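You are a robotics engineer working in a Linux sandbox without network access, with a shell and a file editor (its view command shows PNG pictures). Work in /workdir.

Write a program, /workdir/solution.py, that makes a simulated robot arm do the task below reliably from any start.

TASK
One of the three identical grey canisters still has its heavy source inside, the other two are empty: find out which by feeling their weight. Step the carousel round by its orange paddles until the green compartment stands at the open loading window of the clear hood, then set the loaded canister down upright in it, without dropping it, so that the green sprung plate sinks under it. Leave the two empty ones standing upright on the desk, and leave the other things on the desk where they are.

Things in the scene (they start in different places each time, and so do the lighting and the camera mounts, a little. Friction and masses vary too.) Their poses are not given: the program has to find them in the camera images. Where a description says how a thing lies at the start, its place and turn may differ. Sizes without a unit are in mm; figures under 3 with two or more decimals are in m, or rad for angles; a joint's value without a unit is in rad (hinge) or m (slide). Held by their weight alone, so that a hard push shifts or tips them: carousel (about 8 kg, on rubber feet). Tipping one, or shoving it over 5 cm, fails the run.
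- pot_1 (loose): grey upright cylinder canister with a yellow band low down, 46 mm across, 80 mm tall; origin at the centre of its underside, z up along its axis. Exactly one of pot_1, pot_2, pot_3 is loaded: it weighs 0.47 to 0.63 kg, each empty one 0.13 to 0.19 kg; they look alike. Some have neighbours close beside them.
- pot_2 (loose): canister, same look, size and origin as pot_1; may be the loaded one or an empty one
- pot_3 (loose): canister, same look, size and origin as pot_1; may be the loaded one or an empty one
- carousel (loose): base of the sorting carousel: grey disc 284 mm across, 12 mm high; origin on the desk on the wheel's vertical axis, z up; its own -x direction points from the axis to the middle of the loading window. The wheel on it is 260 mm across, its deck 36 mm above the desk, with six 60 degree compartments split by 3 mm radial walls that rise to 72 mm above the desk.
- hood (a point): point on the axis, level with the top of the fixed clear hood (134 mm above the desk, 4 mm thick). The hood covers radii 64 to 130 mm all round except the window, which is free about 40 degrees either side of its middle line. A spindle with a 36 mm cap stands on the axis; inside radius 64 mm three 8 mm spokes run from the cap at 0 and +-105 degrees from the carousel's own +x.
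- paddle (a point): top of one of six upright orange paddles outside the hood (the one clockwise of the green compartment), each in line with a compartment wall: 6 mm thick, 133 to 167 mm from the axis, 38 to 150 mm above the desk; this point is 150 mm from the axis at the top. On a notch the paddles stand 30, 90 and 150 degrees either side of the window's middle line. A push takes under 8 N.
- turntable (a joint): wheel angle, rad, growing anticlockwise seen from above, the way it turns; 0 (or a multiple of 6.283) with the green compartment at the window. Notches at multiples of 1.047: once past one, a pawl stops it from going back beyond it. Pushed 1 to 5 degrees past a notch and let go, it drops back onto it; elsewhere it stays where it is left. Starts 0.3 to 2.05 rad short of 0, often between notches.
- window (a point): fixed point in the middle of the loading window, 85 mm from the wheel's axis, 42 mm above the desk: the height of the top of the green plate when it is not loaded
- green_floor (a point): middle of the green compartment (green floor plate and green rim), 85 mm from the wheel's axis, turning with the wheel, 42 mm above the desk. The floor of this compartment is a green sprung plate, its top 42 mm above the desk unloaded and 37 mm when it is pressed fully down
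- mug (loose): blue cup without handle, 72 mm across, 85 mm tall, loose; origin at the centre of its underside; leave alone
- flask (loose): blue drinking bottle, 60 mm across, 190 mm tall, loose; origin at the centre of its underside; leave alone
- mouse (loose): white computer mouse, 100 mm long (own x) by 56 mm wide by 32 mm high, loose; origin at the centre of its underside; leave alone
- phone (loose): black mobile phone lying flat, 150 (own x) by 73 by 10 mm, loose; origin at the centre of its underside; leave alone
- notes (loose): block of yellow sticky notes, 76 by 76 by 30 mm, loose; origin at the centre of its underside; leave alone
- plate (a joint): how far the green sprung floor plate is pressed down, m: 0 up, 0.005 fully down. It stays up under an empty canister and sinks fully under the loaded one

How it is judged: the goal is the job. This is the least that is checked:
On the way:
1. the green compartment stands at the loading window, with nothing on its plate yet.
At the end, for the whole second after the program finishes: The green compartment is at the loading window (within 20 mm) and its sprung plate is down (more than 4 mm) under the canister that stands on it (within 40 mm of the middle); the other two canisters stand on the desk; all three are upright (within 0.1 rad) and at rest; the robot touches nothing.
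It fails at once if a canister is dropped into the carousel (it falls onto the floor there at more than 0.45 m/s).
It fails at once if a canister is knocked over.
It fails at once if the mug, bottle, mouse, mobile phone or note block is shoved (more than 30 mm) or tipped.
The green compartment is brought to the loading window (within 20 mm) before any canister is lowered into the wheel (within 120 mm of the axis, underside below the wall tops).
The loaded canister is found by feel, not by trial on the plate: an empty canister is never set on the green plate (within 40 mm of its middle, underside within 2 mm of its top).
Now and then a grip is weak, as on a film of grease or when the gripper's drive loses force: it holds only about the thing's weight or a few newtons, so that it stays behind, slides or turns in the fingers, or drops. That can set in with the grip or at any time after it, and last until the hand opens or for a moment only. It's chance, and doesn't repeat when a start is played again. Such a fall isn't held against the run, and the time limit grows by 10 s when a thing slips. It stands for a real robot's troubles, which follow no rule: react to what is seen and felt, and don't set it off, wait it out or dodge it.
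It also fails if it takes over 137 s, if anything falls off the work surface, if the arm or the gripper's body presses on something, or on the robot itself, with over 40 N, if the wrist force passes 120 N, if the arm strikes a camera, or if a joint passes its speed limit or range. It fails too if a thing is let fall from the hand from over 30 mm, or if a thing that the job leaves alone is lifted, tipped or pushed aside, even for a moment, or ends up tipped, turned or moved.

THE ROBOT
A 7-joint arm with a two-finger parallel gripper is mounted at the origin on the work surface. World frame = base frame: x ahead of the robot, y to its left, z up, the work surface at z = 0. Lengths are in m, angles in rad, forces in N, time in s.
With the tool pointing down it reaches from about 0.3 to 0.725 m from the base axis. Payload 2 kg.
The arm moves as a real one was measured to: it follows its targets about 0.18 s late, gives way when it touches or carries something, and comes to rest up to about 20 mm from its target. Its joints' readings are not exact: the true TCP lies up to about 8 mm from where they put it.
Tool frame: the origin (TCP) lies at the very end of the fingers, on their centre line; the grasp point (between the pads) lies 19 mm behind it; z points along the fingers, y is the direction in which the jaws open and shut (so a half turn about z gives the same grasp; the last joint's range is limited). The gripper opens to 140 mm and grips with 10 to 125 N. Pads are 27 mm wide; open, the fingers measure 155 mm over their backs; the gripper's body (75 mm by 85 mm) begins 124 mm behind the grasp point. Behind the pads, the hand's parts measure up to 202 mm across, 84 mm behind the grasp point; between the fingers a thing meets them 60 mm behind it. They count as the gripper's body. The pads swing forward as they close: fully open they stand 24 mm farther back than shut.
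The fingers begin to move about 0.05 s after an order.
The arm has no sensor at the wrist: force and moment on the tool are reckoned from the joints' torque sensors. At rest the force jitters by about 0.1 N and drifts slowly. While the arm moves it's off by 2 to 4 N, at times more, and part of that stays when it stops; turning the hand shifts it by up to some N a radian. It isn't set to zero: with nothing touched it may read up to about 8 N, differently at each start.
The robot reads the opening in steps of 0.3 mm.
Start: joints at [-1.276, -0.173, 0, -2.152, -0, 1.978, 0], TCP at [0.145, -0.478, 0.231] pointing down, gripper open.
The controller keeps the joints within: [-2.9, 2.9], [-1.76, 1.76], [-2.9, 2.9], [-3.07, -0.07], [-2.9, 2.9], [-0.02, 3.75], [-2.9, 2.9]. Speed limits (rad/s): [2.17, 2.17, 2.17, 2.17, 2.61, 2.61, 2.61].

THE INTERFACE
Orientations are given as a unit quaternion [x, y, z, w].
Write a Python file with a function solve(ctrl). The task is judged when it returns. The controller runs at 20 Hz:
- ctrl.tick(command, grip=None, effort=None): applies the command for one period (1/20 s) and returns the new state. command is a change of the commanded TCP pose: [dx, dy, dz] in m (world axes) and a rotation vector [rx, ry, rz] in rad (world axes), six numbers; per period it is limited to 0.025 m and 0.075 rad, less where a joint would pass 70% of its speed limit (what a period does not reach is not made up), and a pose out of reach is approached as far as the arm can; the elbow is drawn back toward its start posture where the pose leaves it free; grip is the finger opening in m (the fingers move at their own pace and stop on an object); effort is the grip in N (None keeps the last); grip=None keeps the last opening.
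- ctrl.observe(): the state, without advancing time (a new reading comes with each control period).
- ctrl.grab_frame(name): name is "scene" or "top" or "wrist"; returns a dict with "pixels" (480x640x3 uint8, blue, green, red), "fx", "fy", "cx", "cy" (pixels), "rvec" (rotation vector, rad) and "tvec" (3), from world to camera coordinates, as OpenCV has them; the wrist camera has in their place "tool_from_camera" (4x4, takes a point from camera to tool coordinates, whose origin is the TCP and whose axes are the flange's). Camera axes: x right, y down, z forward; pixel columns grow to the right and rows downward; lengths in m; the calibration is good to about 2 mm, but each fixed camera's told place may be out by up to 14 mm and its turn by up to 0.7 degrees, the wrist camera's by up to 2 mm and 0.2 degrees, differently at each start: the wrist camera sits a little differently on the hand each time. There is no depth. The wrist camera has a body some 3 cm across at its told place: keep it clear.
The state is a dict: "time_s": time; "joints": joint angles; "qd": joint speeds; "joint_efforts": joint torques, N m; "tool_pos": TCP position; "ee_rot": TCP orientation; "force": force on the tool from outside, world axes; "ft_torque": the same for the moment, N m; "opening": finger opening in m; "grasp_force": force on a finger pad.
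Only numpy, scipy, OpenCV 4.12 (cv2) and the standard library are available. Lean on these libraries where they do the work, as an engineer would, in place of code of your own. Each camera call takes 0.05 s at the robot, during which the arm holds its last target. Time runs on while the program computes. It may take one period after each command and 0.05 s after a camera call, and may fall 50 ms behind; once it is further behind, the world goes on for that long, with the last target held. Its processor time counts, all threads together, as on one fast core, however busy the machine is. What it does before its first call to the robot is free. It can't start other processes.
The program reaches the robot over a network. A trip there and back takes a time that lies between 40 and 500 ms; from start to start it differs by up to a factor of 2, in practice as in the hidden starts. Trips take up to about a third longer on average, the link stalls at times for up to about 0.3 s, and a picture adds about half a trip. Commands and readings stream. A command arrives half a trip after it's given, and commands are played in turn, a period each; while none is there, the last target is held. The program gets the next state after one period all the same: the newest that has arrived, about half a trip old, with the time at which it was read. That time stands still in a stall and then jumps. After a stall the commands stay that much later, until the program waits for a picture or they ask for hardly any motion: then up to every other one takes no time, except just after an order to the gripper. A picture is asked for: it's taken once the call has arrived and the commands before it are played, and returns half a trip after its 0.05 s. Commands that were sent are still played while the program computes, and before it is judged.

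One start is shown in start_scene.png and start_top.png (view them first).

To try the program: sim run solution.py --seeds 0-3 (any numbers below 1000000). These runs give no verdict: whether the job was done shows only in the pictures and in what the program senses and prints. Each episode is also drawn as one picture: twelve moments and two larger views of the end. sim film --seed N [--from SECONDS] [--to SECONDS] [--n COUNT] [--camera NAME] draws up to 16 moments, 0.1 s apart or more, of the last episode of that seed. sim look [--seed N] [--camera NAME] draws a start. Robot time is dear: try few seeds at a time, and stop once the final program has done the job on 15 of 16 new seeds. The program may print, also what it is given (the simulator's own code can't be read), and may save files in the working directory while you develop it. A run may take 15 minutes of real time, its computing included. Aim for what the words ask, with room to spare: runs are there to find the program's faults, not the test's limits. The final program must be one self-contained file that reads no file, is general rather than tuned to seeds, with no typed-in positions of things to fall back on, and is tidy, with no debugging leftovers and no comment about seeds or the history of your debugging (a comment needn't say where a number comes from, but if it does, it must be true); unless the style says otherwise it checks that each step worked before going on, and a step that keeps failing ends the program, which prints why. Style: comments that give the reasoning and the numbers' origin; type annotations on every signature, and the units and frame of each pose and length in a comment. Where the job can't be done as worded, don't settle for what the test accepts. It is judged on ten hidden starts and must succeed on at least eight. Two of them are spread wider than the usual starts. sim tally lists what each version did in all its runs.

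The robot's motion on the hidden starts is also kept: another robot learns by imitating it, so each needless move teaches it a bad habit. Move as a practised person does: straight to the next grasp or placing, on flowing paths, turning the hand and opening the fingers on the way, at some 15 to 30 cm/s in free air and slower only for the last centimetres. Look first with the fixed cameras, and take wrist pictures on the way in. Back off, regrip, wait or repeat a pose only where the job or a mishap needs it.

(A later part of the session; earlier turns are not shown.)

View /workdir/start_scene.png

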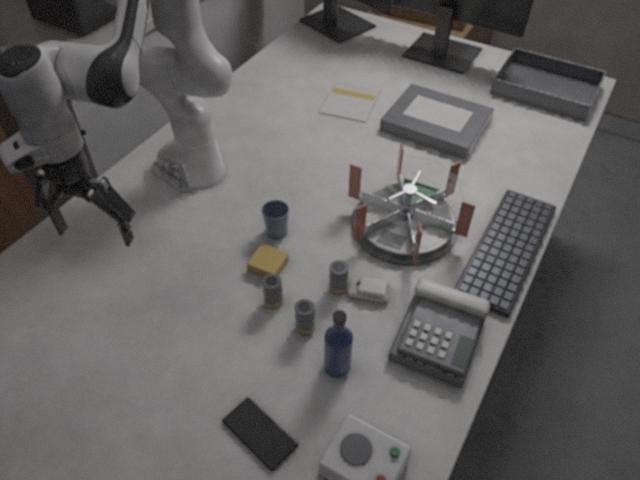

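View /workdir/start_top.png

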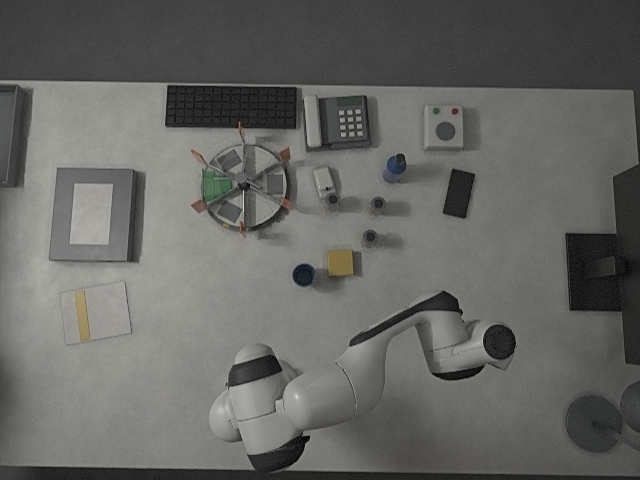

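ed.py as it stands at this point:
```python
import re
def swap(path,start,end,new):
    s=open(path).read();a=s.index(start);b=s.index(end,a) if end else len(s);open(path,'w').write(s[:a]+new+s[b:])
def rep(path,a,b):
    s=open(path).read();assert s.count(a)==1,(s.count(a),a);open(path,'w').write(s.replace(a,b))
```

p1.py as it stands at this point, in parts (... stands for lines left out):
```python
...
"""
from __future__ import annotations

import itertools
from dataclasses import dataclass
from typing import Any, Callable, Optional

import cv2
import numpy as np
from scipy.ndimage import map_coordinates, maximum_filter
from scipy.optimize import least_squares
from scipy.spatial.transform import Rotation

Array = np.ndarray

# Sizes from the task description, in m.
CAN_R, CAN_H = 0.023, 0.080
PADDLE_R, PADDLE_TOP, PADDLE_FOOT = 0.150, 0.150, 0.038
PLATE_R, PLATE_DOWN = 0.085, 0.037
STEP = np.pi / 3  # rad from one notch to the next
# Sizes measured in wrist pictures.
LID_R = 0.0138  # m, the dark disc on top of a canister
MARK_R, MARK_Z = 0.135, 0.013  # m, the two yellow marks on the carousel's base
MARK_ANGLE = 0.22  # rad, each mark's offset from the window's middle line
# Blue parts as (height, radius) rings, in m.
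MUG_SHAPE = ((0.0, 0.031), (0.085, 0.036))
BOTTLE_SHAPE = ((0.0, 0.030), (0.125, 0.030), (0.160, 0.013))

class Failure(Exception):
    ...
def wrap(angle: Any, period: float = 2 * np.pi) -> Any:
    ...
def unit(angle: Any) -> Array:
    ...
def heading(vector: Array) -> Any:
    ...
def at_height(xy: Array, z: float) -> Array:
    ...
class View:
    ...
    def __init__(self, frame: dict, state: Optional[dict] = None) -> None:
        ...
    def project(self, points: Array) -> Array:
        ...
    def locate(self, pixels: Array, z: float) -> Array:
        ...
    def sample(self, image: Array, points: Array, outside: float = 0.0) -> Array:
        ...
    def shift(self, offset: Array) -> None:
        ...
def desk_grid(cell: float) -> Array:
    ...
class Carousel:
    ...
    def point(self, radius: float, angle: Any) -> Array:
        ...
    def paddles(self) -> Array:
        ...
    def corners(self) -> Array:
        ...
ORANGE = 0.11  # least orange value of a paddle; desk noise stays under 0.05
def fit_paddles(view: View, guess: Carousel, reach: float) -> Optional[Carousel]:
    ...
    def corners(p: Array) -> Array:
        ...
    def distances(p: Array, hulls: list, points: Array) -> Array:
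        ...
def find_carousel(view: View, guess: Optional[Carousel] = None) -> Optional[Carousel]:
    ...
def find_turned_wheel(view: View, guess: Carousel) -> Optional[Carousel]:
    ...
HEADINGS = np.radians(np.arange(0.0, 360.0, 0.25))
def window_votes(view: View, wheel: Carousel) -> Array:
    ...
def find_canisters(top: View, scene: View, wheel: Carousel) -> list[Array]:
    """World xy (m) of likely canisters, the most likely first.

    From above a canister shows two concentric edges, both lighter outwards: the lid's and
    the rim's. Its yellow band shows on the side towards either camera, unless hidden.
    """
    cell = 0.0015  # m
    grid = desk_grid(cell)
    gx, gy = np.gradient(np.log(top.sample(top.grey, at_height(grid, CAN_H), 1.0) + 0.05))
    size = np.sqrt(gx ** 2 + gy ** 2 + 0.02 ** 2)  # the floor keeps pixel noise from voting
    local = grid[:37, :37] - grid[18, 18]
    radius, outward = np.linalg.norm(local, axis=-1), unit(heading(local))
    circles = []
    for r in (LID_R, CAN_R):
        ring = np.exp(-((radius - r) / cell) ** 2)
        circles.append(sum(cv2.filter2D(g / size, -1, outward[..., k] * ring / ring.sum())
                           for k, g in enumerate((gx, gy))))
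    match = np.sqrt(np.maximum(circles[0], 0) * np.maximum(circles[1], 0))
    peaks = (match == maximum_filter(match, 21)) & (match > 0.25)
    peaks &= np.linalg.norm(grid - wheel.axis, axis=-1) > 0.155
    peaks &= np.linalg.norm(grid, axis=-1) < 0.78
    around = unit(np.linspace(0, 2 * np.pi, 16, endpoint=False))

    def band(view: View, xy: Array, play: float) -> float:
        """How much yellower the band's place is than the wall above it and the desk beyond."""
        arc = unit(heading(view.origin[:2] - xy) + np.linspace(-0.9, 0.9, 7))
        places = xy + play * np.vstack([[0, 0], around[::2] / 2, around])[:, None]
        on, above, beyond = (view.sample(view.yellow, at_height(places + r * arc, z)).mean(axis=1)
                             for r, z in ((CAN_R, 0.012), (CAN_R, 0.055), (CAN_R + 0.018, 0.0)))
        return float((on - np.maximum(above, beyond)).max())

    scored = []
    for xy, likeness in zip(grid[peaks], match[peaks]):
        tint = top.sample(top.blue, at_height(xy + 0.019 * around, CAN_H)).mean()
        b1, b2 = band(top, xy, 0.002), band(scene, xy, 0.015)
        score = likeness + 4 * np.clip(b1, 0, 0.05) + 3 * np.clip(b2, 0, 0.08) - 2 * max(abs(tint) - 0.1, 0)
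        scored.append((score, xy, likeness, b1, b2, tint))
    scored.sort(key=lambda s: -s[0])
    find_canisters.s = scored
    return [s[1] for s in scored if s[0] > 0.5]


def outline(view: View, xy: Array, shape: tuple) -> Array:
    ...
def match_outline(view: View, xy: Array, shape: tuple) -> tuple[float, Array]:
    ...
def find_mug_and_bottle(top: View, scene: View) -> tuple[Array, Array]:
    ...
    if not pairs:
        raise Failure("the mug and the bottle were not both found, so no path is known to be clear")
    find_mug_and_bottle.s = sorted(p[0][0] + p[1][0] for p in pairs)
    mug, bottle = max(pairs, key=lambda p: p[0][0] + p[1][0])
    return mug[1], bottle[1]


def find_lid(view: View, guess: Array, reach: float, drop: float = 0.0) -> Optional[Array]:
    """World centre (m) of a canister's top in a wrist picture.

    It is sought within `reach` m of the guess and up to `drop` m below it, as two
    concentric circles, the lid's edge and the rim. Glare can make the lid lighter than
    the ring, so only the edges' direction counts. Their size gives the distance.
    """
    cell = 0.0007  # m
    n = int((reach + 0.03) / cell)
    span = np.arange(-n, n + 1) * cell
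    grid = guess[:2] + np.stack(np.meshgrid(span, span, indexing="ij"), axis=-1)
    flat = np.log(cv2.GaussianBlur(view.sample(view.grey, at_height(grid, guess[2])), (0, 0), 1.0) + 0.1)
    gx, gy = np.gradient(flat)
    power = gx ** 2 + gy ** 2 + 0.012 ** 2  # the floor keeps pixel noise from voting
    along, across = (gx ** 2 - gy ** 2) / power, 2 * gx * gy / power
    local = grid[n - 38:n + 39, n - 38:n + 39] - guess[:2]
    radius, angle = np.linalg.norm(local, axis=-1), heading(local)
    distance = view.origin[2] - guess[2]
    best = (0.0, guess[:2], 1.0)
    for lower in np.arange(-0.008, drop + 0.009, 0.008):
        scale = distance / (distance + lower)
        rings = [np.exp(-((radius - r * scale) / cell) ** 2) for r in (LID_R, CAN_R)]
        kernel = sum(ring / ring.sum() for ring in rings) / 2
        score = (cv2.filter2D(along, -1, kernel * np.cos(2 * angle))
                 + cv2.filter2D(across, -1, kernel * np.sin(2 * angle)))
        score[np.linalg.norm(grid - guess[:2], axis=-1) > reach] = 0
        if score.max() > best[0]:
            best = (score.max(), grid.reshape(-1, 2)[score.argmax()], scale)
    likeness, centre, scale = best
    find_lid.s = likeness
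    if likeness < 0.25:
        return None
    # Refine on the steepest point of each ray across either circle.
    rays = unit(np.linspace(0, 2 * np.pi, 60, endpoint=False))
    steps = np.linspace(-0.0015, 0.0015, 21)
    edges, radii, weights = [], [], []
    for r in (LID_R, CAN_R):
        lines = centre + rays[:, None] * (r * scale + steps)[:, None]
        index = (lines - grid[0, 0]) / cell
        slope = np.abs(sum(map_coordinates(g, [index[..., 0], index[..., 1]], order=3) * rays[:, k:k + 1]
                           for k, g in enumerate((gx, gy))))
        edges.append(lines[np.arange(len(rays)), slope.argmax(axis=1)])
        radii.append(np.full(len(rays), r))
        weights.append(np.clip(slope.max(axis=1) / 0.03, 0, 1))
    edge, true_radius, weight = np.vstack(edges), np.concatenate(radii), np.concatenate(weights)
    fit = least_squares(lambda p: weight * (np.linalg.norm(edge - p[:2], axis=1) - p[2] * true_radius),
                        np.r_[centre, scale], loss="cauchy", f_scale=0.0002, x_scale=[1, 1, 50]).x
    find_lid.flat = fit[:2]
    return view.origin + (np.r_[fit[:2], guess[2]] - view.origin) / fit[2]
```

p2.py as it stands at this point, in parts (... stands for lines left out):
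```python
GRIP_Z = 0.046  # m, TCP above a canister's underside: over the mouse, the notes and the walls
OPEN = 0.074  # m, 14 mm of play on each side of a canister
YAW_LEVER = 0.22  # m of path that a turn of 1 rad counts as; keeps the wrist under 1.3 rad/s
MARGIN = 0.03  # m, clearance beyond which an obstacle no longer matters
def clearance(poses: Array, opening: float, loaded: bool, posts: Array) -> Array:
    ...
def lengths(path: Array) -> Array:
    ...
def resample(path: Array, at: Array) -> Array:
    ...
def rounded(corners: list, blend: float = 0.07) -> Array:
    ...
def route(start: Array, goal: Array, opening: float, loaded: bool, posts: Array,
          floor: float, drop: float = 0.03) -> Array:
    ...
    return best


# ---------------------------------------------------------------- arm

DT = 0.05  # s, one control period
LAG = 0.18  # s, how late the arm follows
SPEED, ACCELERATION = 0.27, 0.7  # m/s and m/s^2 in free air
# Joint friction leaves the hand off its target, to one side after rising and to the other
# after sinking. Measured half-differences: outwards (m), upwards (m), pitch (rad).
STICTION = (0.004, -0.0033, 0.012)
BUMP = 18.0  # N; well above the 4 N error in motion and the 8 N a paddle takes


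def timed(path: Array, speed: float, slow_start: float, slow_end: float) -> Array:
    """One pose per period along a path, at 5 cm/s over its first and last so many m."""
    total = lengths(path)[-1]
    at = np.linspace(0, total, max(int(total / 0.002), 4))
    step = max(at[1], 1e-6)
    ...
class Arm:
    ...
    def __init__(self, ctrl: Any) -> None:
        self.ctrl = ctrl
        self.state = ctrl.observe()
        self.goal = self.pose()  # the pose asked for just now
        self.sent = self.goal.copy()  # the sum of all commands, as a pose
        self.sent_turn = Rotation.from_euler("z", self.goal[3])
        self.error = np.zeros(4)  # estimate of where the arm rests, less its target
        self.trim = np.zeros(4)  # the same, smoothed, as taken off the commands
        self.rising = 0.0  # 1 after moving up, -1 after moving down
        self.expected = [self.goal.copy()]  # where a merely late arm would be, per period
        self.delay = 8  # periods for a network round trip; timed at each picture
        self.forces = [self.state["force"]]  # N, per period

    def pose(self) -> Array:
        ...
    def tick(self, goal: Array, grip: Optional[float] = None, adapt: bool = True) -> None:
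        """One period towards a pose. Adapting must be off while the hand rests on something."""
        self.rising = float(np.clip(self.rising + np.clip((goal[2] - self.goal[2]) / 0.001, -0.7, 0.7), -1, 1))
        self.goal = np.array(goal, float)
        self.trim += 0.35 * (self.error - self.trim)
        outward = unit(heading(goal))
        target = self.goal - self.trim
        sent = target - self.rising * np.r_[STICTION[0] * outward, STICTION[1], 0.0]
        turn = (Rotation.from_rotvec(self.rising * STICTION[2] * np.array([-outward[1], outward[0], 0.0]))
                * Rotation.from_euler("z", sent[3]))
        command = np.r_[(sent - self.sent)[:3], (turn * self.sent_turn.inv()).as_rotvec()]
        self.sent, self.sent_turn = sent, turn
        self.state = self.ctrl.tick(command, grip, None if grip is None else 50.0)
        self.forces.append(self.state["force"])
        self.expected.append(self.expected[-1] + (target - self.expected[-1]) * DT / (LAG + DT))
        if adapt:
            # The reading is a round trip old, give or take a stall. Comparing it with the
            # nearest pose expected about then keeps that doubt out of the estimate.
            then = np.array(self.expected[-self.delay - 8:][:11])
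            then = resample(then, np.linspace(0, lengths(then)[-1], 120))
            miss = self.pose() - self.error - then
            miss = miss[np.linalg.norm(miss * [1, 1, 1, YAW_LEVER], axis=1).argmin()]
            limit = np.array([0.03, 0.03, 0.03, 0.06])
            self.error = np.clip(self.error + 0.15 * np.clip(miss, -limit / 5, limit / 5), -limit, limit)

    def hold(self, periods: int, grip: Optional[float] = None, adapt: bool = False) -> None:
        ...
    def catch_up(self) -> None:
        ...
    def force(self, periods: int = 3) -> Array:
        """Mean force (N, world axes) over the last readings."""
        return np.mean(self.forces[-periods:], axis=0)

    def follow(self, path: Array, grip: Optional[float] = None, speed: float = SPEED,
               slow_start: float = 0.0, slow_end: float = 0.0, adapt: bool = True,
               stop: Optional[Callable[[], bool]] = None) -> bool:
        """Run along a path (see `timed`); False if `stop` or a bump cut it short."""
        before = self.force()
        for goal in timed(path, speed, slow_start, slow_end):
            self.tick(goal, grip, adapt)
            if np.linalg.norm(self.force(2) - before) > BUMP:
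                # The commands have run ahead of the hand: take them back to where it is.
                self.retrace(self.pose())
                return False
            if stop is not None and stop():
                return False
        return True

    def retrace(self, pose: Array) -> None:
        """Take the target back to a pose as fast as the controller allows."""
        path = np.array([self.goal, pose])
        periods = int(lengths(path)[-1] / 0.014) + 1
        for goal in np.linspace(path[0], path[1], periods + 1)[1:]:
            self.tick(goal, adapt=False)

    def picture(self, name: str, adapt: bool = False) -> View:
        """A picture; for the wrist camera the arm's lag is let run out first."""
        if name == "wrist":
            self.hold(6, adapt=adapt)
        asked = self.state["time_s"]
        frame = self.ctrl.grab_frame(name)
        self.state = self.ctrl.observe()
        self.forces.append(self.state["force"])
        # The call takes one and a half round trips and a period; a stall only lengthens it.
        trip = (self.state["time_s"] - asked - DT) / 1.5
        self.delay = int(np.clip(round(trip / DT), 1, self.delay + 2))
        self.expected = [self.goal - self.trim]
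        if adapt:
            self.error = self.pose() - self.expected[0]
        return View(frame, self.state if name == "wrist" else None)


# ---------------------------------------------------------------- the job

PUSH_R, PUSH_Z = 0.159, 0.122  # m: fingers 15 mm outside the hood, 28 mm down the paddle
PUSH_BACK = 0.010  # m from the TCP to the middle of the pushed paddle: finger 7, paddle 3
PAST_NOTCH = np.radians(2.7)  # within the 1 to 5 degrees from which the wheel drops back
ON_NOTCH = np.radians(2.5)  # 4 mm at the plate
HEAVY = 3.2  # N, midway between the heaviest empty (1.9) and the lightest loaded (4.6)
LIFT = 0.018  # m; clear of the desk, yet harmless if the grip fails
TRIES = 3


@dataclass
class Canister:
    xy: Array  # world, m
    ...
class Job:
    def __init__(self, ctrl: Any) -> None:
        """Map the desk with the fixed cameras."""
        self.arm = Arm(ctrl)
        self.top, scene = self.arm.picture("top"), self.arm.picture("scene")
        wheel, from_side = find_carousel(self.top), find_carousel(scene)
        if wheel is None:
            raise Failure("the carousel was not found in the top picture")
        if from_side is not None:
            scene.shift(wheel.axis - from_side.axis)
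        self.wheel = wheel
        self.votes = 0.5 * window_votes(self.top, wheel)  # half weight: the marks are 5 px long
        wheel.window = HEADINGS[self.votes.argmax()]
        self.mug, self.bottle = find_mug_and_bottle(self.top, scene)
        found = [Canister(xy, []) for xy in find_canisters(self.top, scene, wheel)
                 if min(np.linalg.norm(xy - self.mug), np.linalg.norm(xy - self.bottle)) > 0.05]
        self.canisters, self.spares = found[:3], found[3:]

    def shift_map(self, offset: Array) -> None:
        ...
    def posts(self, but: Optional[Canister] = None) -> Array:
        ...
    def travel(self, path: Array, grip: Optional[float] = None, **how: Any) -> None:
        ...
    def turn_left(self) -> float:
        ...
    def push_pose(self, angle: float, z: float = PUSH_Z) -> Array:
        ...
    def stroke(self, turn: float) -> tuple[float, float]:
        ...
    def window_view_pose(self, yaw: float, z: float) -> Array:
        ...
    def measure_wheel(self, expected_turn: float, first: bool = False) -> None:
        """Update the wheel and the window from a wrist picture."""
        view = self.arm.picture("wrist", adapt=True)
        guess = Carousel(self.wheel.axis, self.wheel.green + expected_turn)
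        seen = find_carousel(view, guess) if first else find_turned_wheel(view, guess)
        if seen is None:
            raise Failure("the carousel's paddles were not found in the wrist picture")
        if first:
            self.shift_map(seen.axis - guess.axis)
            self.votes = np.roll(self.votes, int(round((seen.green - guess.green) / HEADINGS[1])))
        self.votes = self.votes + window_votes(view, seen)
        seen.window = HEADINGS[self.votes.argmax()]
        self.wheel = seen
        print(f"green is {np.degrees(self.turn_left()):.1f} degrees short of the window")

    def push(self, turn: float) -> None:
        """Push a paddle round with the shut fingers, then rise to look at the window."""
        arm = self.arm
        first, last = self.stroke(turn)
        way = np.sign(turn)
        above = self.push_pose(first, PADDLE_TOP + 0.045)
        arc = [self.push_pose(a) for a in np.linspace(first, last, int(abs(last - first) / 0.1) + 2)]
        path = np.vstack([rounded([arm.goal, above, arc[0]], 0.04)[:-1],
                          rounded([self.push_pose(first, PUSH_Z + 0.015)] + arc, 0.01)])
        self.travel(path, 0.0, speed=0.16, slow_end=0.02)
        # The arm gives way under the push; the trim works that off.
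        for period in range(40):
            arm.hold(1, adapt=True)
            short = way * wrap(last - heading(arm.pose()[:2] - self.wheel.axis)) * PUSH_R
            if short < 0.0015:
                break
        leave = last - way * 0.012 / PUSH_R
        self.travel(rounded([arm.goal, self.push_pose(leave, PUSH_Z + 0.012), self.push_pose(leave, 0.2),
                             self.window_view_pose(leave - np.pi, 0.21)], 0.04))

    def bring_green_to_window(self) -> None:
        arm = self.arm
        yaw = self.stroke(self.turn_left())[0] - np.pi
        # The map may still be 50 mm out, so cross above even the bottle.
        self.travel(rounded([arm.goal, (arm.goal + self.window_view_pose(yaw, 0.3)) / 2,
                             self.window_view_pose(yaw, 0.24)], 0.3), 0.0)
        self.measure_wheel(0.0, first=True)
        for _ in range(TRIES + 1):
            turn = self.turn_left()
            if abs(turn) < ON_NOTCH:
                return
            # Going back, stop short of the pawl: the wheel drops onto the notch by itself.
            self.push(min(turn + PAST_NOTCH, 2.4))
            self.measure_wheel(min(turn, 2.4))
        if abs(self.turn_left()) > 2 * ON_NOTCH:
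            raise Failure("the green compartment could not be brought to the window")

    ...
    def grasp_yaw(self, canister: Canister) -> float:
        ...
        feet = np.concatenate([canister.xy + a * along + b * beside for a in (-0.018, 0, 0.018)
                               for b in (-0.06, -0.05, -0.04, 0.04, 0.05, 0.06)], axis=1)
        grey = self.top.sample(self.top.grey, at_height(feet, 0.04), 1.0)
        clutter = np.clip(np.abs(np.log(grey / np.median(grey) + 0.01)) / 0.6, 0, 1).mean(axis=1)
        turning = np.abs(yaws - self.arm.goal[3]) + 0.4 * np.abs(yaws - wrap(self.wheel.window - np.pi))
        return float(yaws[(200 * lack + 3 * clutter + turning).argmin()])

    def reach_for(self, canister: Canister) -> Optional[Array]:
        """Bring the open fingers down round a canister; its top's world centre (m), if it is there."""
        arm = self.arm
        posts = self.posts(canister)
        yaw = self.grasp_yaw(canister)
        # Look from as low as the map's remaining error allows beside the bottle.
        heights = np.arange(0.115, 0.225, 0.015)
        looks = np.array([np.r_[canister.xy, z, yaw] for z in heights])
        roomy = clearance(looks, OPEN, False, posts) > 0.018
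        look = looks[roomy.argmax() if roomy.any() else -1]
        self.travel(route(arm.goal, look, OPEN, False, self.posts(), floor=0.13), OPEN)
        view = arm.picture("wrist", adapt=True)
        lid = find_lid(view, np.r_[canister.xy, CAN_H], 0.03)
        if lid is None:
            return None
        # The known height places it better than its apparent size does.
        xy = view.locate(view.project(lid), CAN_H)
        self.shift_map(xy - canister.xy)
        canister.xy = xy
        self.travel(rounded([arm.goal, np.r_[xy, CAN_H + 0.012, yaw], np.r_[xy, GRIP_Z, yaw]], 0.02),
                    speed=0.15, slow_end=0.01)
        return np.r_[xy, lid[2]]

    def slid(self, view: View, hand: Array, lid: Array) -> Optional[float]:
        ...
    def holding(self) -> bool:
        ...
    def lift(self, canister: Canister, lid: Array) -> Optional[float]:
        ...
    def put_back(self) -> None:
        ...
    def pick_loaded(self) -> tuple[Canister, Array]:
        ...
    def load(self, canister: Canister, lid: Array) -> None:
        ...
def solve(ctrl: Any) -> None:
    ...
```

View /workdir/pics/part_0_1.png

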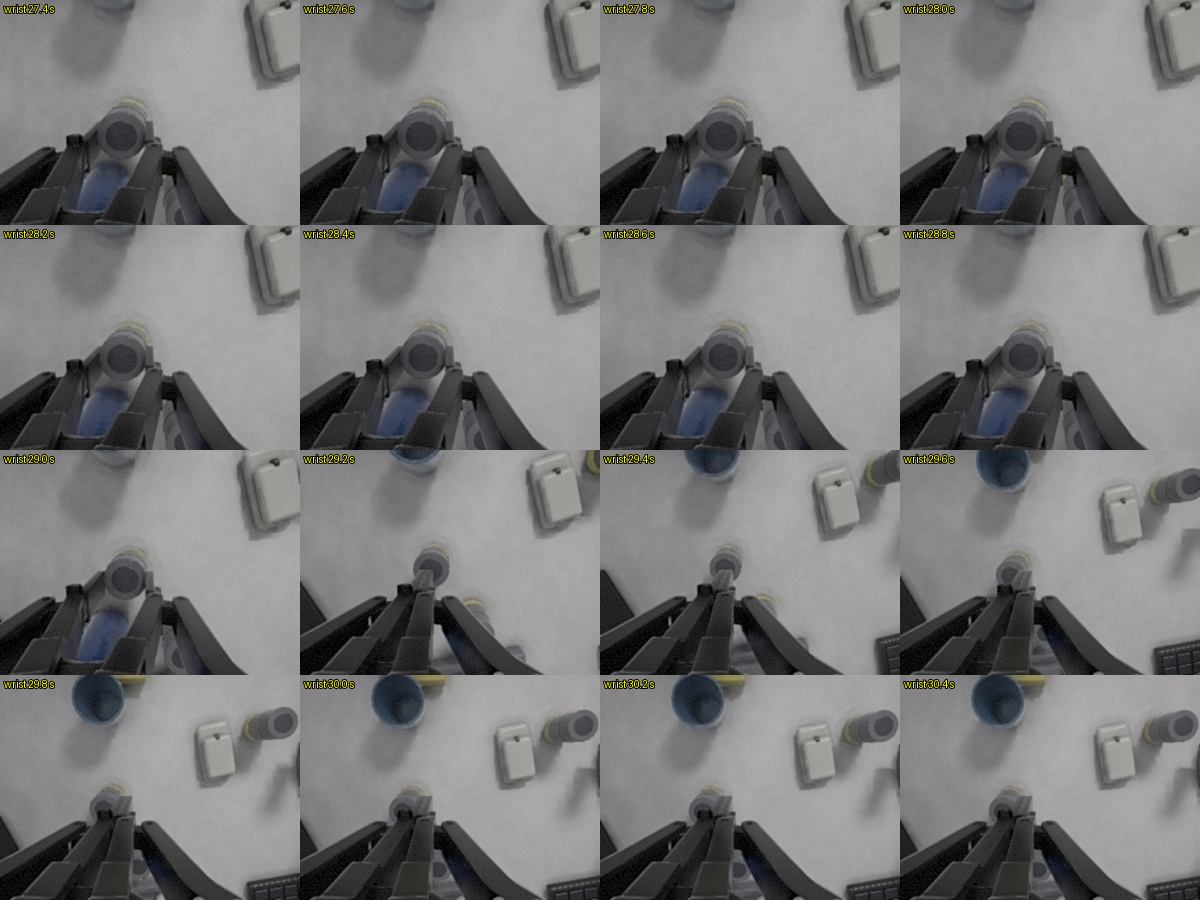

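```bash
cd /workdir; cat > t4.py <<'E'
import pickle,glob,sys
from p1 import *
np.set_printoptions(precision=3,suppress=True,linewidth=220)
log,fr=pickle.load(open(glob.glob('d/r002*')[0],'rb'))
o=[]
for f in fr[4:]:
    v=View(f[1],f[2]);p=f[2]['tool_pos'];z=.08 if p[2]>.09 else p[2]+.034
    l=find_lid(v,np.r_[p[:2],z],.025,.01);print(p,l,find_lid.s)
    c=v.locate(v.project(l),z);rays=unit(np.linspace(0,6.283,90));r=np.arange(.010,.027,.0001)
    pr=np.log(v.sample(v.grey,at_height(c+rays[:,None]*r[:,None],z))+.1);g=np.abs(np.gradient(pr,axis=1)).mean(0)
    print('  lid r',r[g[:70].argmax()]*1e3,'rim',r[70+g[70:].argmax()]*1e3)
    px=v.project(l).astype(int);o.append(cv2.resize(f[1]['pixels'][px[1]-80:px[1]+80,px[0]-80:px[0]+80],None,fx=3,fy=3,interpolation=cv2.INTER_CUBIC)*1)
cv2.imwrite('a.png',np.hstack(o))
for s in log:
    if 25.3<s['time_s']<27.6: print('%.2f'%s['time_s'],s['force'],s['ft_torque'])
E
python3 t4.py
```

View /workdir/a.png

```text
[ 0.498 -0.007  0.113] [ 0.5   -0.004  0.072] 0.9264138
  lid r 14.199999999999974 rim 22.19999999999993
[ 0.495 -0.007  0.061] [ 0.498 -0.005  0.092] 0.7402383
  lid r 13.699999999999978 rim 22.399999999999928
[ 0.581 -0.287  0.105] [ 0.577 -0.298  0.075] 0.88903534
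  lid r 14.299999999999974 rim 22.499999999999922
[ 0.579 -0.293  0.057] [ 0.573 -0.293  0.093] 0.6793951
  lid r 14.099999999999975 rim 21.899999999999928
25.36 [ 2.734  2.049 -0.746] [0.076 0.049 0.259]
25.40 [ 1.349 -0.248  0.955] [-0.064 -0.016  0.043]
25.45 [2.797 0.226 0.384] [-0.052 -0.041  0.159]
25.50 [ 2.316  0.396 -0.953] [-0.017  0.024  0.171]
25.55 [ 2.773 -0.94  -2.331] [-0.017  0.071  0.089]
25.61 [ 2.721 -0.634 -0.572] [-0.09  -0.055  0.083]
25.66 [ 2.471  0.277 -1.331] [-0.032 -0.02   0.151]
25.70 [ 4.813  2.314 -1.394] [ 0.028 -0.1    0.388]
25.76 [ 3.323  0.283 -1.294] [-0.024 -0.064  0.181]
25.81 [ 2.013  0.917 -0.996] [-0.028 -0.047  0.15 ]
25.85 [ 2.63   1.092 -1.543] [-0.001 -0.024  0.17 ]
25.91 [ 1.412  1.426 -1.735] [0.025 0.02  0.164]
25.95 [ 2.366  1.323 -0.51 ] [ 0.027 -0.     0.173]
26.01 [ 2.501  0.285 -1.13 ] [-0.035 -0.026  0.119]
26.06 [ 2.962 -0.54  -1.375] [-0.035 -0.005  0.079]
26.11 [ 0.836 -1.146  2.153] [-0.996  0.689  0.051]
26.15 [ 1.298  0.029 -4.783] [-0.173 -0.464  0.015]
26.21 [ 1.217  2.35  -0.681] [0.11  0.106 0.184]
26.25 [ 1.728  1.09  -0.125] [-0.168  0.206  0.151]
26.31 [ 1.329  0.986 -0.254] [-0.051  0.261  0.138]
26.36 [ 1.595  1.406 -0.056] [-0.048  0.272  0.146]
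26.40 [1.575 1.237 0.057] [-0.044  0.277  0.143]
26.46 [ 1.466  0.742 -0.203] [-0.07   0.248  0.119]
26.51 [ 1.212  1.032 -1.734] [-0.058  0.225  0.13 ]
26.56 [ 1.488  0.614 -3.375] [-0.079  0.161  0.129]
26.61 [ 1.583  0.631 -4.451] [-0.098  0.121  0.138]
26.65 [ 1.934  0.204 -4.67 ] [-0.167 -0.018  0.121]
26.70 [ 2.048  0.497 -5.553] [-0.136 -0.053  0.136]
26.76 [ 1.89  -0.441 -6.477] [-0.095 -0.03   0.053]
26.81 [ 2.492 -0.626 -6.414] [-0.07  -0.036  0.064]
26.86 [ 2.508 -0.373 -6.629] [-0.068 -0.028  0.063]
26.90 [ 2.644  0.033 -7.266] [-0.03   0.02   0.104]
26.95 [ 2.23  -0.349 -8.891] [0.029 0.124 0.061]
27.01 [ 2.038  0.422 -9.224] [0.075 0.167 0.114]
27.05 [ 2.187  0.136 -7.271] [-0.016  0.05   0.102]
27.11 [ 2.875 -1.199 -7.693] [-0.023  0.059  0.054]
27.16 [ 2.765 -1.489 -7.764] [-0.041  0.07  -0.005]
27.20 [ 2.591 -1.207 -8.021] [-0.011  0.098  0.026]
27.25 [ 2.308 -0.883 -8.195] [0.008 0.128 0.038]
27.31 [ 2.354 -0.893 -8.919] [0.026 0.156 0.053]
27.35 [ 2.338 -0.809 -8.231] [0.003 0.114 0.054]
27.41 [ 2.087 -0.216 -8.898] [0.041 0.178 0.074]
27.45 [ 2.444 -0.415 -9.321] [0.028 0.152 0.062]
27.50 [ 1.982 -0.643 -9.087] [0.029 0.173 0.04 ]
27.56 [ 2.299 -0.658 -9.109] [0.028 0.157 0.046]
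```

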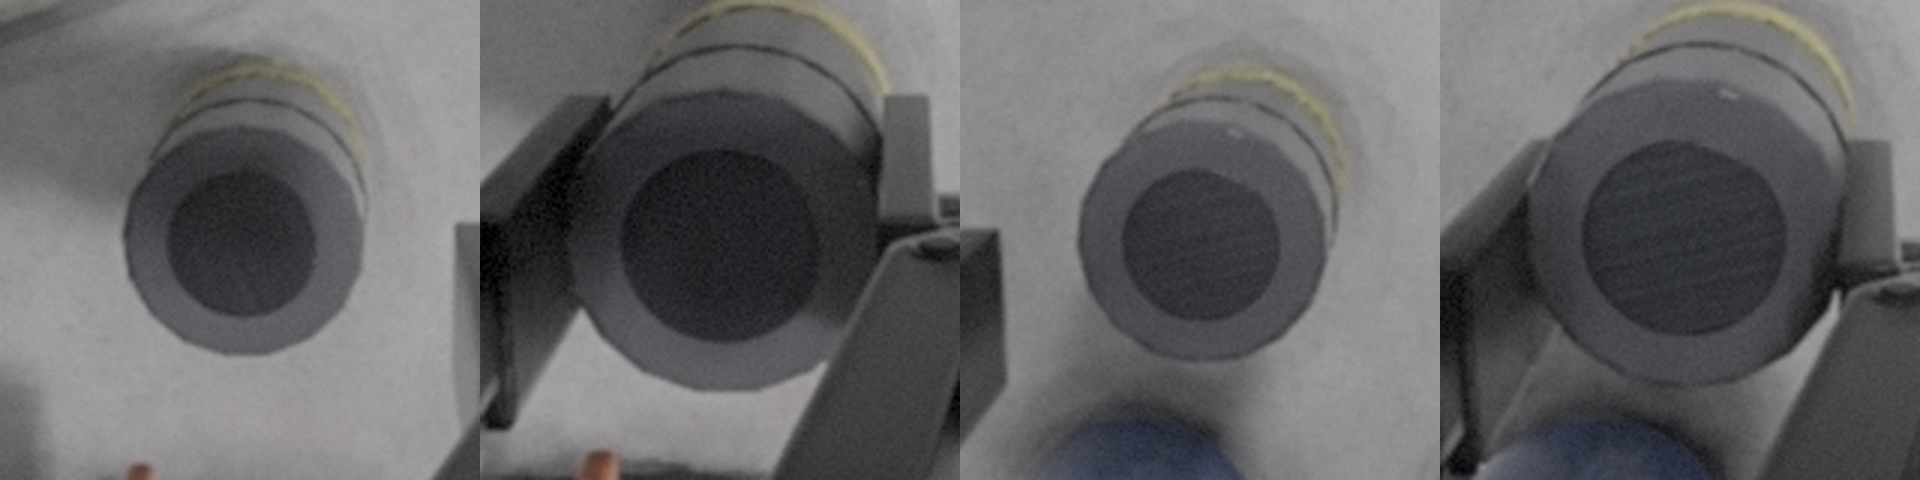

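```bash
cd /workdir; cat > t5.py <<'E'
import pickle,glob,sys,numpy as np
np.set_printoptions(precision=3,suppress=True,linewidth=220)
def feats(s):
    p=s['tool_pos'];r=p[:2]/np.linalg.norm(p[:2]);t=np.array([-r[1],r[0]]);F=s['force'];M=s['ft_torque']
    return [F[2],M[:2]@t,F[:2]@r,F[:2]@t,M[:2]@r,M[2],np.linalg.norm(p[:2]),p[2]]
def fit(S,name):
    W=np.array([feats(s) for s in S]);m=W.mean(0);W=W-m;o=[]
    for cols in ([1],[1,2],[1,2,3,4,5]):
        A=np.linalg.lstsq(W[:,cols],W[:,0],rcond=None)[0];o+=[A,round((W[:,0]-W[:,cols]@A).std(),2)]
    print(name,m[6:],round(W[:,0].std(),2),*o)
log,fr=pickle.load(open('d/f001.pkl','rb'))
for a,b in ((130,147),(250,370),(370,482)):fit([s for c,s in log[a:b]],'fly')
log,fr=pickle.load(open(glob.glob('d/r002*')[0],'rb'))
for a,b in ((5.7,7.9),(12.3,14),(14.2,17.7),(21.3,22.2),(23.5,26.05),(26.9,27.6)):fit([s for s in log if a<s['time_s']<b],a)
E
python3 t5.py
```

```text
fly [0.479 0.217] 1.93 [-16.509] 0.74 [-17.156  -0.221] 0.72 [ -1.174   0.432   1.111 -32.887  -4.131] 0.37
fly [0.495 0.234] 1.28 [-8.689] 0.43 [-10.147  -0.419] 0.3 [-12.195  -0.108  -0.106 -19.675   9.697] 0.23
fly [0.496 0.233] 0.8 [-7.602] 0.41 [-9.251 -0.495] 0.31 [-7.956 -0.523  0.096 13.246 -2.833] 0.28
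5.7 [0.538 0.213] 0.86 [-3.957] 0.84 [-19.359  -0.836] 0.46 [-17.538  -0.842   0.114  -3.675   3.136] 0.37
12.3 [0.542 0.183] 0.86 [-9.069] 0.76 [-10.428  -0.193] 0.73 [-5.52   0.616 -1.249  7.011 16.787] 0.62
14.2 [0.516 0.137] 0.91 [-11.646] 0.7 [-12.681  -0.243] 0.6 [-10.668   0.181  -0.513   4.088   8.785] 0.51
21.3 [0.498 0.073] 1.36 [-12.893] 1.08 [-19.148  -0.627] 1.01 [22.484  2.216 -1.591 30.129 20.94 ] 0.58
23.5 [0.645 0.097] 0.74 [-6.365] 0.62 [-10.128  -0.354] 0.57 [-10.754  -0.444   0.327  -4.565  -0.596] 0.55
26.9 [0.649 0.055] 0.65 [-12.209] 0.22 [-13.591  -0.253] 0.21 [-14.276  -0.704  -1.107  -7.023  11.128] 0.15
```

```bash
cd /workdir; cat > e4.py <<'E'
from ed import *
f='p1.py'
rep(f,"LID_R = 0.0138  # m, the dark disc on top of a canister","LID_R, RIM_R = 0.014, 0.0222  # m, the dark disc on top of a canister and the top's edge")
s=open(f).read().replace("for r in (LID_R, CAN_R)","for r in (LID_R, RIM_R)");open(f,'w').write(s)
rep(f,"weights.append(np.clip(slope.max(axis=1) / 0.03, 0, 1))","# The rim is faceted and partly lost against the wall, so it counts for less.\n        weights.append(np.clip(slope.max(axis=1) / 0.03, 0, 1) * (1.0 if r == LID_R else 0.4))")
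f='p2.py'
rep(f,'''        self.forces = [self.state["force"]]  # N, per period
''','''        self.readings = [self.state]
''')
rep(f,'''None if grip is None else 50.0)
        self.forces.append(self.state["force"])''','''None if grip is None else GRIP_FORCE)
        self.readings.append(self.state)''')
rep(f,'''        self.forces.append(self.state["force"])
        # The call''','''        self.readings.append(self.state)
        # The call''')
rep(f,'''        return np.mean(self.forces[-periods:], axis=0)
''','''        return np.mean([s["force"] for s in self.readings[-periods:]], axis=0)
''')
rep(f,"BUMP = 18.0  # N; well above the 4 N error in motion and the 8 N a paddle takes\n",'''BUMP = 22.0  # N; well above the 4 N error in motion plus the 8 N a paddle takes
GRIP_FORCE = 50.0  # N, about eight times the loaded canister's weight


def load_felt(readings: list) -> float:
    """Mean downward pull on the hand (N), up to a constant.

    Joint friction shows as a false force together with a false moment, whereas a weight
    hanging under the TCP has no moment. The two factors were fitted to moves with an empty
    hand; they halve the scatter and remove most of the step between sinking and rising.
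    """
    pulls = []
    for s in readings:
        x, y = unit(heading(s["tool_pos"]))
        pulls.append(-s["force"][2] - 9.5 * s["ft_torque"] @ [-y, x, 0] - 0.35 * s["force"] @ [x, y, 0])
    return float(np.mean(pulls))
''')
rep(f,'''            if stop is not None and stop():
                return False
''','''            if stop is not None and stop():
                return False
''')
swap(f,'    def picture(self','        asked =','''    def picture(self, name: str, settle: int = 0, adapt: bool = False) -> View:
        """A picture, after `settle` periods in which the arm's lag runs out."""
        self.hold(settle, adapt=adapt)
''')
rep(f,'view = self.arm.picture("wrist", adapt=True)','view = self.arm.picture("wrist", SETTLE, adapt=True)')
rep(f,"SPEED, ACC","SETTLE = 6  # periods after a move until the hand is within about 2 mm of rest\nSPEED, ACC")
swap(f,'        leave = last','    def bring_green','''        # Ease off the paddle while rising, and lean in so that the camera has three in view.
        leave = last - way * 0.012 / PUSH_R
        view = np.r_[self.wheel.point(0.125, leave), 0.205, leave - np.pi]
        self.travel(rounded([arm.goal, self.push_pose(leave, PUSH_Z + 0.015),
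                             self.push_pose(leave, 0.18), view], 0.03))

''')
rep(f,"LIFT = 0.018","LIFT = 0.022")
swap(f,'    def reach_for',None,'''    def spot(self, canister: Canister, doubt: float) -> Optional[Array]:
        """Go above a canister, up to `doubt` m from where it is mapped; its world xy (m), if seen."""
        arm = self.arm
        yaw = self.grasp_yaw(canister)
        # Look from as low as gives the camera room and the map's error allows beside the bottle.
        looks = np.array([np.r_[canister.xy, z, yaw] for z in np.arange(0.09 + doubt, 0.23, 0.015)])
        roomy = clearance(looks, OPEN, False, self.posts(canister)) > 0.018
        look = looks[roomy.argmax() if roomy.any() else -1]
        self.travel(route(arm.goal, look, OPEN, False, self.posts(), floor=0.13), OPEN)
        view = arm.picture("wrist", SETTLE, adapt=True)
        others = [c.xy for c in self.canisters if c is not canister]
        lid = find_lid(view, np.r_[canister.xy, CAN_H], doubt, not_at=others)
        print("  spot", canister.xy, lid, find_lid.s, np.degrees(yaw), clearance(np.array([np.r_[canister.xy, GRIP_Z, yaw]]), OPEN, False, self.posts(canister)))  # DBG
        # The known height places it better than its apparent size does.
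        return None if lid is None else view.locate(view.project(lid), CAN_H)

    def reach_for(self, canister: Canister) -> bool:
        """Bring the open fingers down round a canister; False if there is none."""
        arm = self.arm
        for _ in range(TRIES):
            xy = self.spot(canister, 0.03)
            if xy is None:
                return False
            if not canister.weights:
                self.shift_map(xy - canister.xy)
            canister.xy, yaw = xy, arm.goal[3]
            above = np.r_[xy, CAN_H + 0.015, yaw]
            if arm.follow(rounded([arm.goal, above, np.r_[xy, GRIP_Z, yaw]], 0.02), speed=0.15, slow_end=0.01):
                arm.hold(3, adapt=True)
                return True
        raise Failure("the fingers keep meeting something on the way down to a canister")

    def holding(self) -> bool:
        """Whether a canister is between the pads."""
        return abs(self.arm.state["opening"] - 2 * CAN_R) < 0.008

    def hang(self, view: View) -> Optional[Array]:
        """Offset (m, world axes) of the held canister's underside from the TCP, if it is seen."""
        hand = self.arm.pose()[:3]
        lid = find_lid(view, hand + [0, 0, CAN_H - GRIP_Z], 0.025, drop=0.035)
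        return None if lid is None else lid - hand - [0, 0, CAN_H]

    def weigh(self, canister: Canister) -> bool:
        """Grip a canister, lift it a little and note its weight; False if it slipped."""
        arm = self.arm
        # Readings come a round trip late, so the way down shows at this index.
        closed = len(arm.readings) + arm.delay
        arm.hold(8, SHUT)
        self.travel(np.array([arm.goal, arm.goal + [0, 0, LIFT, 0]]), speed=0.05, adapt=False)
        arm.hold(arm.delay + 9)
        before, after = arm.readings[closed - 20:closed], arm.readings[-8:]
        weight = load_felt(after) - load_felt(before)
        hang = self.hang(arm.picture("wrist"))
        # A canister that stays behind reads too light. Sliding shows in the picture, and in
        # the pad force, which was seen to fall by about 1 N for each mm slid.
        self.slid = 0.0 if hang is None else max(-hang[2] - GRIP_Z, 0.0)
        print("  lift", round(weight, 2), np.mean([s["force"][2] for s in before]) - np.mean([s["force"][2] for s in after]), hang, find_lid.s, arm.state["grasp_force"], arm.state["opening"], arm.readings[closed]["tool_pos"] - np.r_[canister.xy, GRIP_Z], arm.pose()[:3] - arm.goal[:3])  # DBG
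        if not self.holding() or self.slid > 0.01 or arm.state["grasp_force"] < 0.88 * GRIP_FORCE:
            print("the canister slipped; gripping it afresh")
            return False
        print(f"this canister weighs {weight:.1f} N")
        canister.weights.append(weight)
        return True

    def put_back(self, slid: float) -> None:
        """Set the lifted canister, which hangs `slid` m low, down where it stood and let go."""
        arm = self.arm
        down = np.r_[arm.goal[:2], min(GRIP_Z - 0.002 + slid, arm.goal[2] - 0.004), arm.goal[3]]
        if self.holding():
            arm.follow(np.array([arm.goal, down]), speed=0.06, adapt=False)
            arm.hold(4)
        arm.hold(4, OPEN)

    def next_canister(self) -> Canister:
        """The one known to be heavy, else the nearest unweighed one, else the heaviest so far."""
        weighed = sorted((c for c in self.canisters if c.weights), key=lambda c: -np.mean(c.weights))
        waiting = [c for c in self.canisters if not c.weights]
        if weighed and (np.mean(weighed[0].weights) > HEAVY or not waiting):
            return weighed[0]
        if not waiting:
            raise Failure("no canister was found")
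        return min(waiting, key=lambda c: np.linalg.norm(c.xy - self.arm.goal[:2]))

    def is_loaded(self, canister: Canister) -> bool:
        """Clearly heavy, or in doubt but well heavier than both of the others."""
        weight = np.mean(canister.weights)
        others = [np.mean(c.weights) for c in self.canisters if c is not canister and c.weights]
        if len(others) == 2 and weight > max(others) + 1.2:
            return True
        return weight > HEAVY + DOUBT / len(canister.weights) ** 2

    def pick_loaded(self) -> Canister:
        """Lift canisters until one is heavy, and keep hold of that one."""
        for _ in range(3 * TRIES):
            canister = self.next_canister()
            if not self.reach_for(canister):
                if canister.weights:
                    raise Failure("a canister is no longer where it was set down")
                print("no canister here after all")
                self.canisters = [c for c in self.canisters if c is not canister] + self.spares[:1]
                self.spares = self.spares[1:]
            elif not self.weigh(canister):
                self.put_back(self.slid)
            elif self.is_loaded(canister):
                return canister
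            else:
                self.put_back(0.0)
        raise Failure("no canister was felt to be the loaded one")

    # ------------------------------------------------------------ loading

    def seat(self) -> Array:
        """World xy (m) for the canister: 2 mm inside the plate's middle, away from the rim."""
        return self.wheel.point(PLATE_R - 0.002, self.wheel.green)

    def carry(self, canister: Canister) -> bool:
        """Take the held canister to above the plate; False if it was lost on the way."""
        over = np.r_[self.seat(), 0.15, wrap(self.wheel.green - np.pi)]
        path = route(self.arm.goal, over, 2 * CAN_R, True, self.posts(canister), floor=0.165, drop=0.015)
        if not self.arm.follow(path, stop=lambda: not self.holding()) and self.holding():
            raise Failure("the canister met something unseen on its way")
        return self.holding()

    def set_down(self) -> bool:
        """Lower the canister until the plate bears it, and let go; False if it was lost first."""
        arm = self.arm
        for _ in range(TRIES):
            view = arm.picture("wrist", SETTLE, adapt=True)
            if not self.holding():
                return False
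            self.wheel = fit_paddles(view, self.wheel, 0.008) or self.wheel
            hang = self.hang(view)
            print("  over", hang, self.seat() - arm.goal[:2], np.degrees(self.turn_left()), arm.state["grasp_force"])  # DBG
            hang = np.array([0, 0, -GRIP_Z]) if hang is None else hang
            start, carrying = arm.goal, load_felt(arm.readings[-6:])
            xy, rest = self.seat() - hang[:2], PLATE_DOWN - hang[2]
            # Aim 6 mm low: the trim for the canister's weight lifts the hand once it is borne.
            path = rounded([start, np.r_[xy, start[2] - 0.02, start[3]], np.r_[xy, rest - 0.006, start[3]]], 0.02)
            for _ in range(4):
                arm.follow(path, speed=0.12, slow_end=0.02, adapt=False, stop=lambda: not self.holding())
                arm.catch_up()
                borne = carrying - load_felt(arm.readings[-3:]) > HEAVY + 0.8
                print("  down", carrying - load_felt(arm.readings[-3:]), arm.pose()[:3] - np.r_[xy, rest])  # DBG
                if borne or not self.holding():
                    break
                path = np.array([arm.goal, arm.goal - [0, 0, 0.005, 0]])
            if not self.holding():
                return False
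            if borne and arm.pose()[2] > rest + 0.012:
                # Stopped high: it has either slid in the fingers or come down on a wall.
                hang = self.hang(arm.picture("wrist"))
                borne = hang is not None and arm.pose()[2] + hang[2] < PLATE_DOWN + 0.015
            if borne:
                arm.hold(5, 0.066)  # 10 mm a side keeps the fingers inside the window's edges
                return True
            self.travel(np.array([arm.goal, start]))
        raise Failure("the canister does not come to rest on the plate")

    def stands_on_plate(self) -> bool:
        """Draw the fingers up out of the window and look for the canister's top there."""
        arm = self.arm
        self.travel(rounded([arm.goal, np.r_[arm.goal[:2], 0.165, arm.goal[3]],
                             np.r_[self.seat(), 0.175, arm.goal[3]]], 0.02), 0.066, slow_start=0.003)
        top = np.r_[self.seat(), PLATE_DOWN + CAN_H]
        lid = find_lid(arm.picture("wrist", SETTLE), top, 0.03)
        print("  end", None if lid is None else lid - top, find_lid.s)  # DBG
        return lid is not None and abs(lid[2] - top[2]) < 0.015

    def find_dropped(self, canister: Canister) -> None:
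        """Map the loaded canister afresh after it has left the fingers."""
        held = [s for s in self.arm.readings if abs(s["opening"] - 2 * CAN_R) < 0.004 and s["grasp_force"] > 1]
        canister.xy = held[-1]["tool_pos"][:2]
        xy = self.spot(canister, 0.09)
        if xy is None:
            raise Failure("the loaded canister slipped out and is not standing where it fell")
        canister.xy = xy

    def load(self) -> None:
        for _ in range(TRIES + 1):
            canister = self.pick_loaded()
            arrived = self.carry(canister)
            if not (arrived and self.set_down()):
                print("the canister slipped out of the fingers")
            if arrived and self.stands_on_plate():
                print("the loaded canister stands on the green plate")
                return
            self.find_dropped(canister)
        raise Failure("the loaded canister keeps slipping")


def solve(ctrl: Any) -> None:
    try:
        job = Job(ctrl)
        job.bring_green_to_window()
        job.load()
    except Failure as reason:
        print(f"Stopped: {reason}.")
''')
rep(f,"TRIES = 3\n","DOUBT = 0.5  # N; a single weighing this little over HEAVY is repeated\nSHUT = 0.03  # m, the opening ordered to grip a canister\nTRIES = 3\n")
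rep(f,"        self.canisters, self.spares = found[:3], found[3:]\n","        self.canisters, self.spares = found[:3], found[3:]\n        print('  cands', [(s[1].round(2).tolist(), round(float(s[0]), 2)) for s in find_canisters.s[:5]], find_mug_and_bottle.s[-2:])  # DBG\n")
f='p1.py'
rep(f,"def find_lid(view: View, guess: Array, reach: float, drop: float = 0.0) -> Optional[Array]:","def find_lid(view: View, guess: Array, reach: float, drop: float = 0.0,\n             not_at: Sequence[Array] = ()) -> Optional[Array]:")
rep(f,"Optional\n\nimport cv2","Optional, Sequence\n\nimport cv2")
rep(f,"        score[np.linalg.norm(grid - guess[:2], axis=-1) > reach] = 0\n","        score *= allowed\n")
rep(f,"    best = (0.0, guess[:2], 1.0)\n","    allowed = np.linalg.norm(grid - guess[:2], axis=-1) < reach\n    for xy in not_at:\n        allowed &= np.linalg.norm(grid - xy, axis=-1) > CAN_R\n    best = (0.0, guess[:2], 1.0)\n")
rep(f,"if likeness < 0.25","if likeness < 0.33")
E
python3 e4.py; cat p1.py p2.py wrap.py > dev.py; sim run dev.py --seeds 14,25,7
```

```text
seed 14: ran (6.8 s, 0.37 s of it while the program computed)
  peaks (forces smoothed over 0.04 s; joint_speed as a share of its limit): {'wrist_N': 1.38, 'joint_speed': 0.3}
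  printed:
      cands [([0.56, -0.19], 0.91), ([0.66, -0.25], 0.89), ([0.58, -0.33], 0.71), ([0.63, -0.24], 0.68), ([0.18, -0.42], 0.6)] [3.0313442945480347, 3.175654649734497]
    Stopped: the carousel's paddles were not found in the wrist picture.
    d/r003_10566_128015.pkl
seed 25: ran (30.29 s, 0.47 s of it while the program computed)
  peaks (forces smoothed over 0.04 s; joint_speed as a share of its limit): {'wrist_N': 13.26, 'joint_speed': 0.51}
  printed:
      cands [([0.41, -0.01], 0.88), ([0.58, -0.12], 0.87), ([0.41, -0.37], 0.86), ([0.18, -0.43], 0.61), ([0.55, -0.35], 0.57)] [2.9953770637512207, 3.212766170501709]
    green is 120.8 degrees short of the window
    green is 1.1 degrees short of the window
      spot [ 0.4284 -0.0106] [ 0.4289 -0.0044  0.0815] 0.8481537 88.58777619370858 [0.034]
      lift 7.95 8.826255411788718 [ 0.0016  0.0042 -0.0475] 0.6906079 50.26630171325451 0.043625000000000004 [-0.0013 -0.0029  0.0027] [-0.0082 -0.0031 -0.0051]
    this canister weighs 8.0 N
      over [ 0.0052 -0.0023 -0.0495] [-0.0031 -0.0001] 0.895265597171227 50.22336751933835
      down 6.425587875626109 [-0.0051 -0.0031  0.0034]
      end [-0.0094 -0.0047 -0.0013] 0.8445877
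    the loaded canister stands on the green plate
    d/r005_10569_114778.pkl
seed 7: ran (28.57 s, 0.53 s of it while the program computed)
  peaks (forces smoothed over 0.04 s; joint_speed as a share of its limit): {'wrist_N': 10.51, 'joint_speed': 0.34}
  printed:
      cands [([0.44, -0.05], 1.09), ([0.61, -0.26], 1.09), ([0.38, -0.28], 0.76), ([0.58, -0.26], 0.64), ([0.4, -0.06], 0.64)] [3.1172189712524414, 3.298839569091797]
    green is 87.5 degrees short of the window
    green is 0.1 degrees short of the window
      spot [ 0.4363 -0.06  ] [ 0.438  -0.0539  0.081 ] 0.90586996 2.170754929085806 [0.0577]
      lift 9.35 8.558196376465 [ 0.0008  0.0002 -0.042 ] 0.7737663 49.97942240559496 0.043974000000000006 [-0.0011 -0.0022 -0.0029] [-0.0078 -0.001  -0.0111]
    this canister weighs 9.4 N
      over [ 0.0013 -0.0005 -0.0422] [-0.0007  0.0016] 0.23406253131584928 49.954423051094636
      down 8.255861247694394 [-0.0045 -0.0028  0.0043]
      end [-0.005  -0.0041 -0.0002] 0.82603
    the loaded canister stands on the green plate
    d/r004_10568_116861.pkl
seed 7 drawn, picture: /workdir/pics/film_6_7.png
seed 14 drawn, picture: /workdir/pics/film_6_14.png
seed 25 drawn, picture: /workdir/pics/film_6_25.png
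3 run
```

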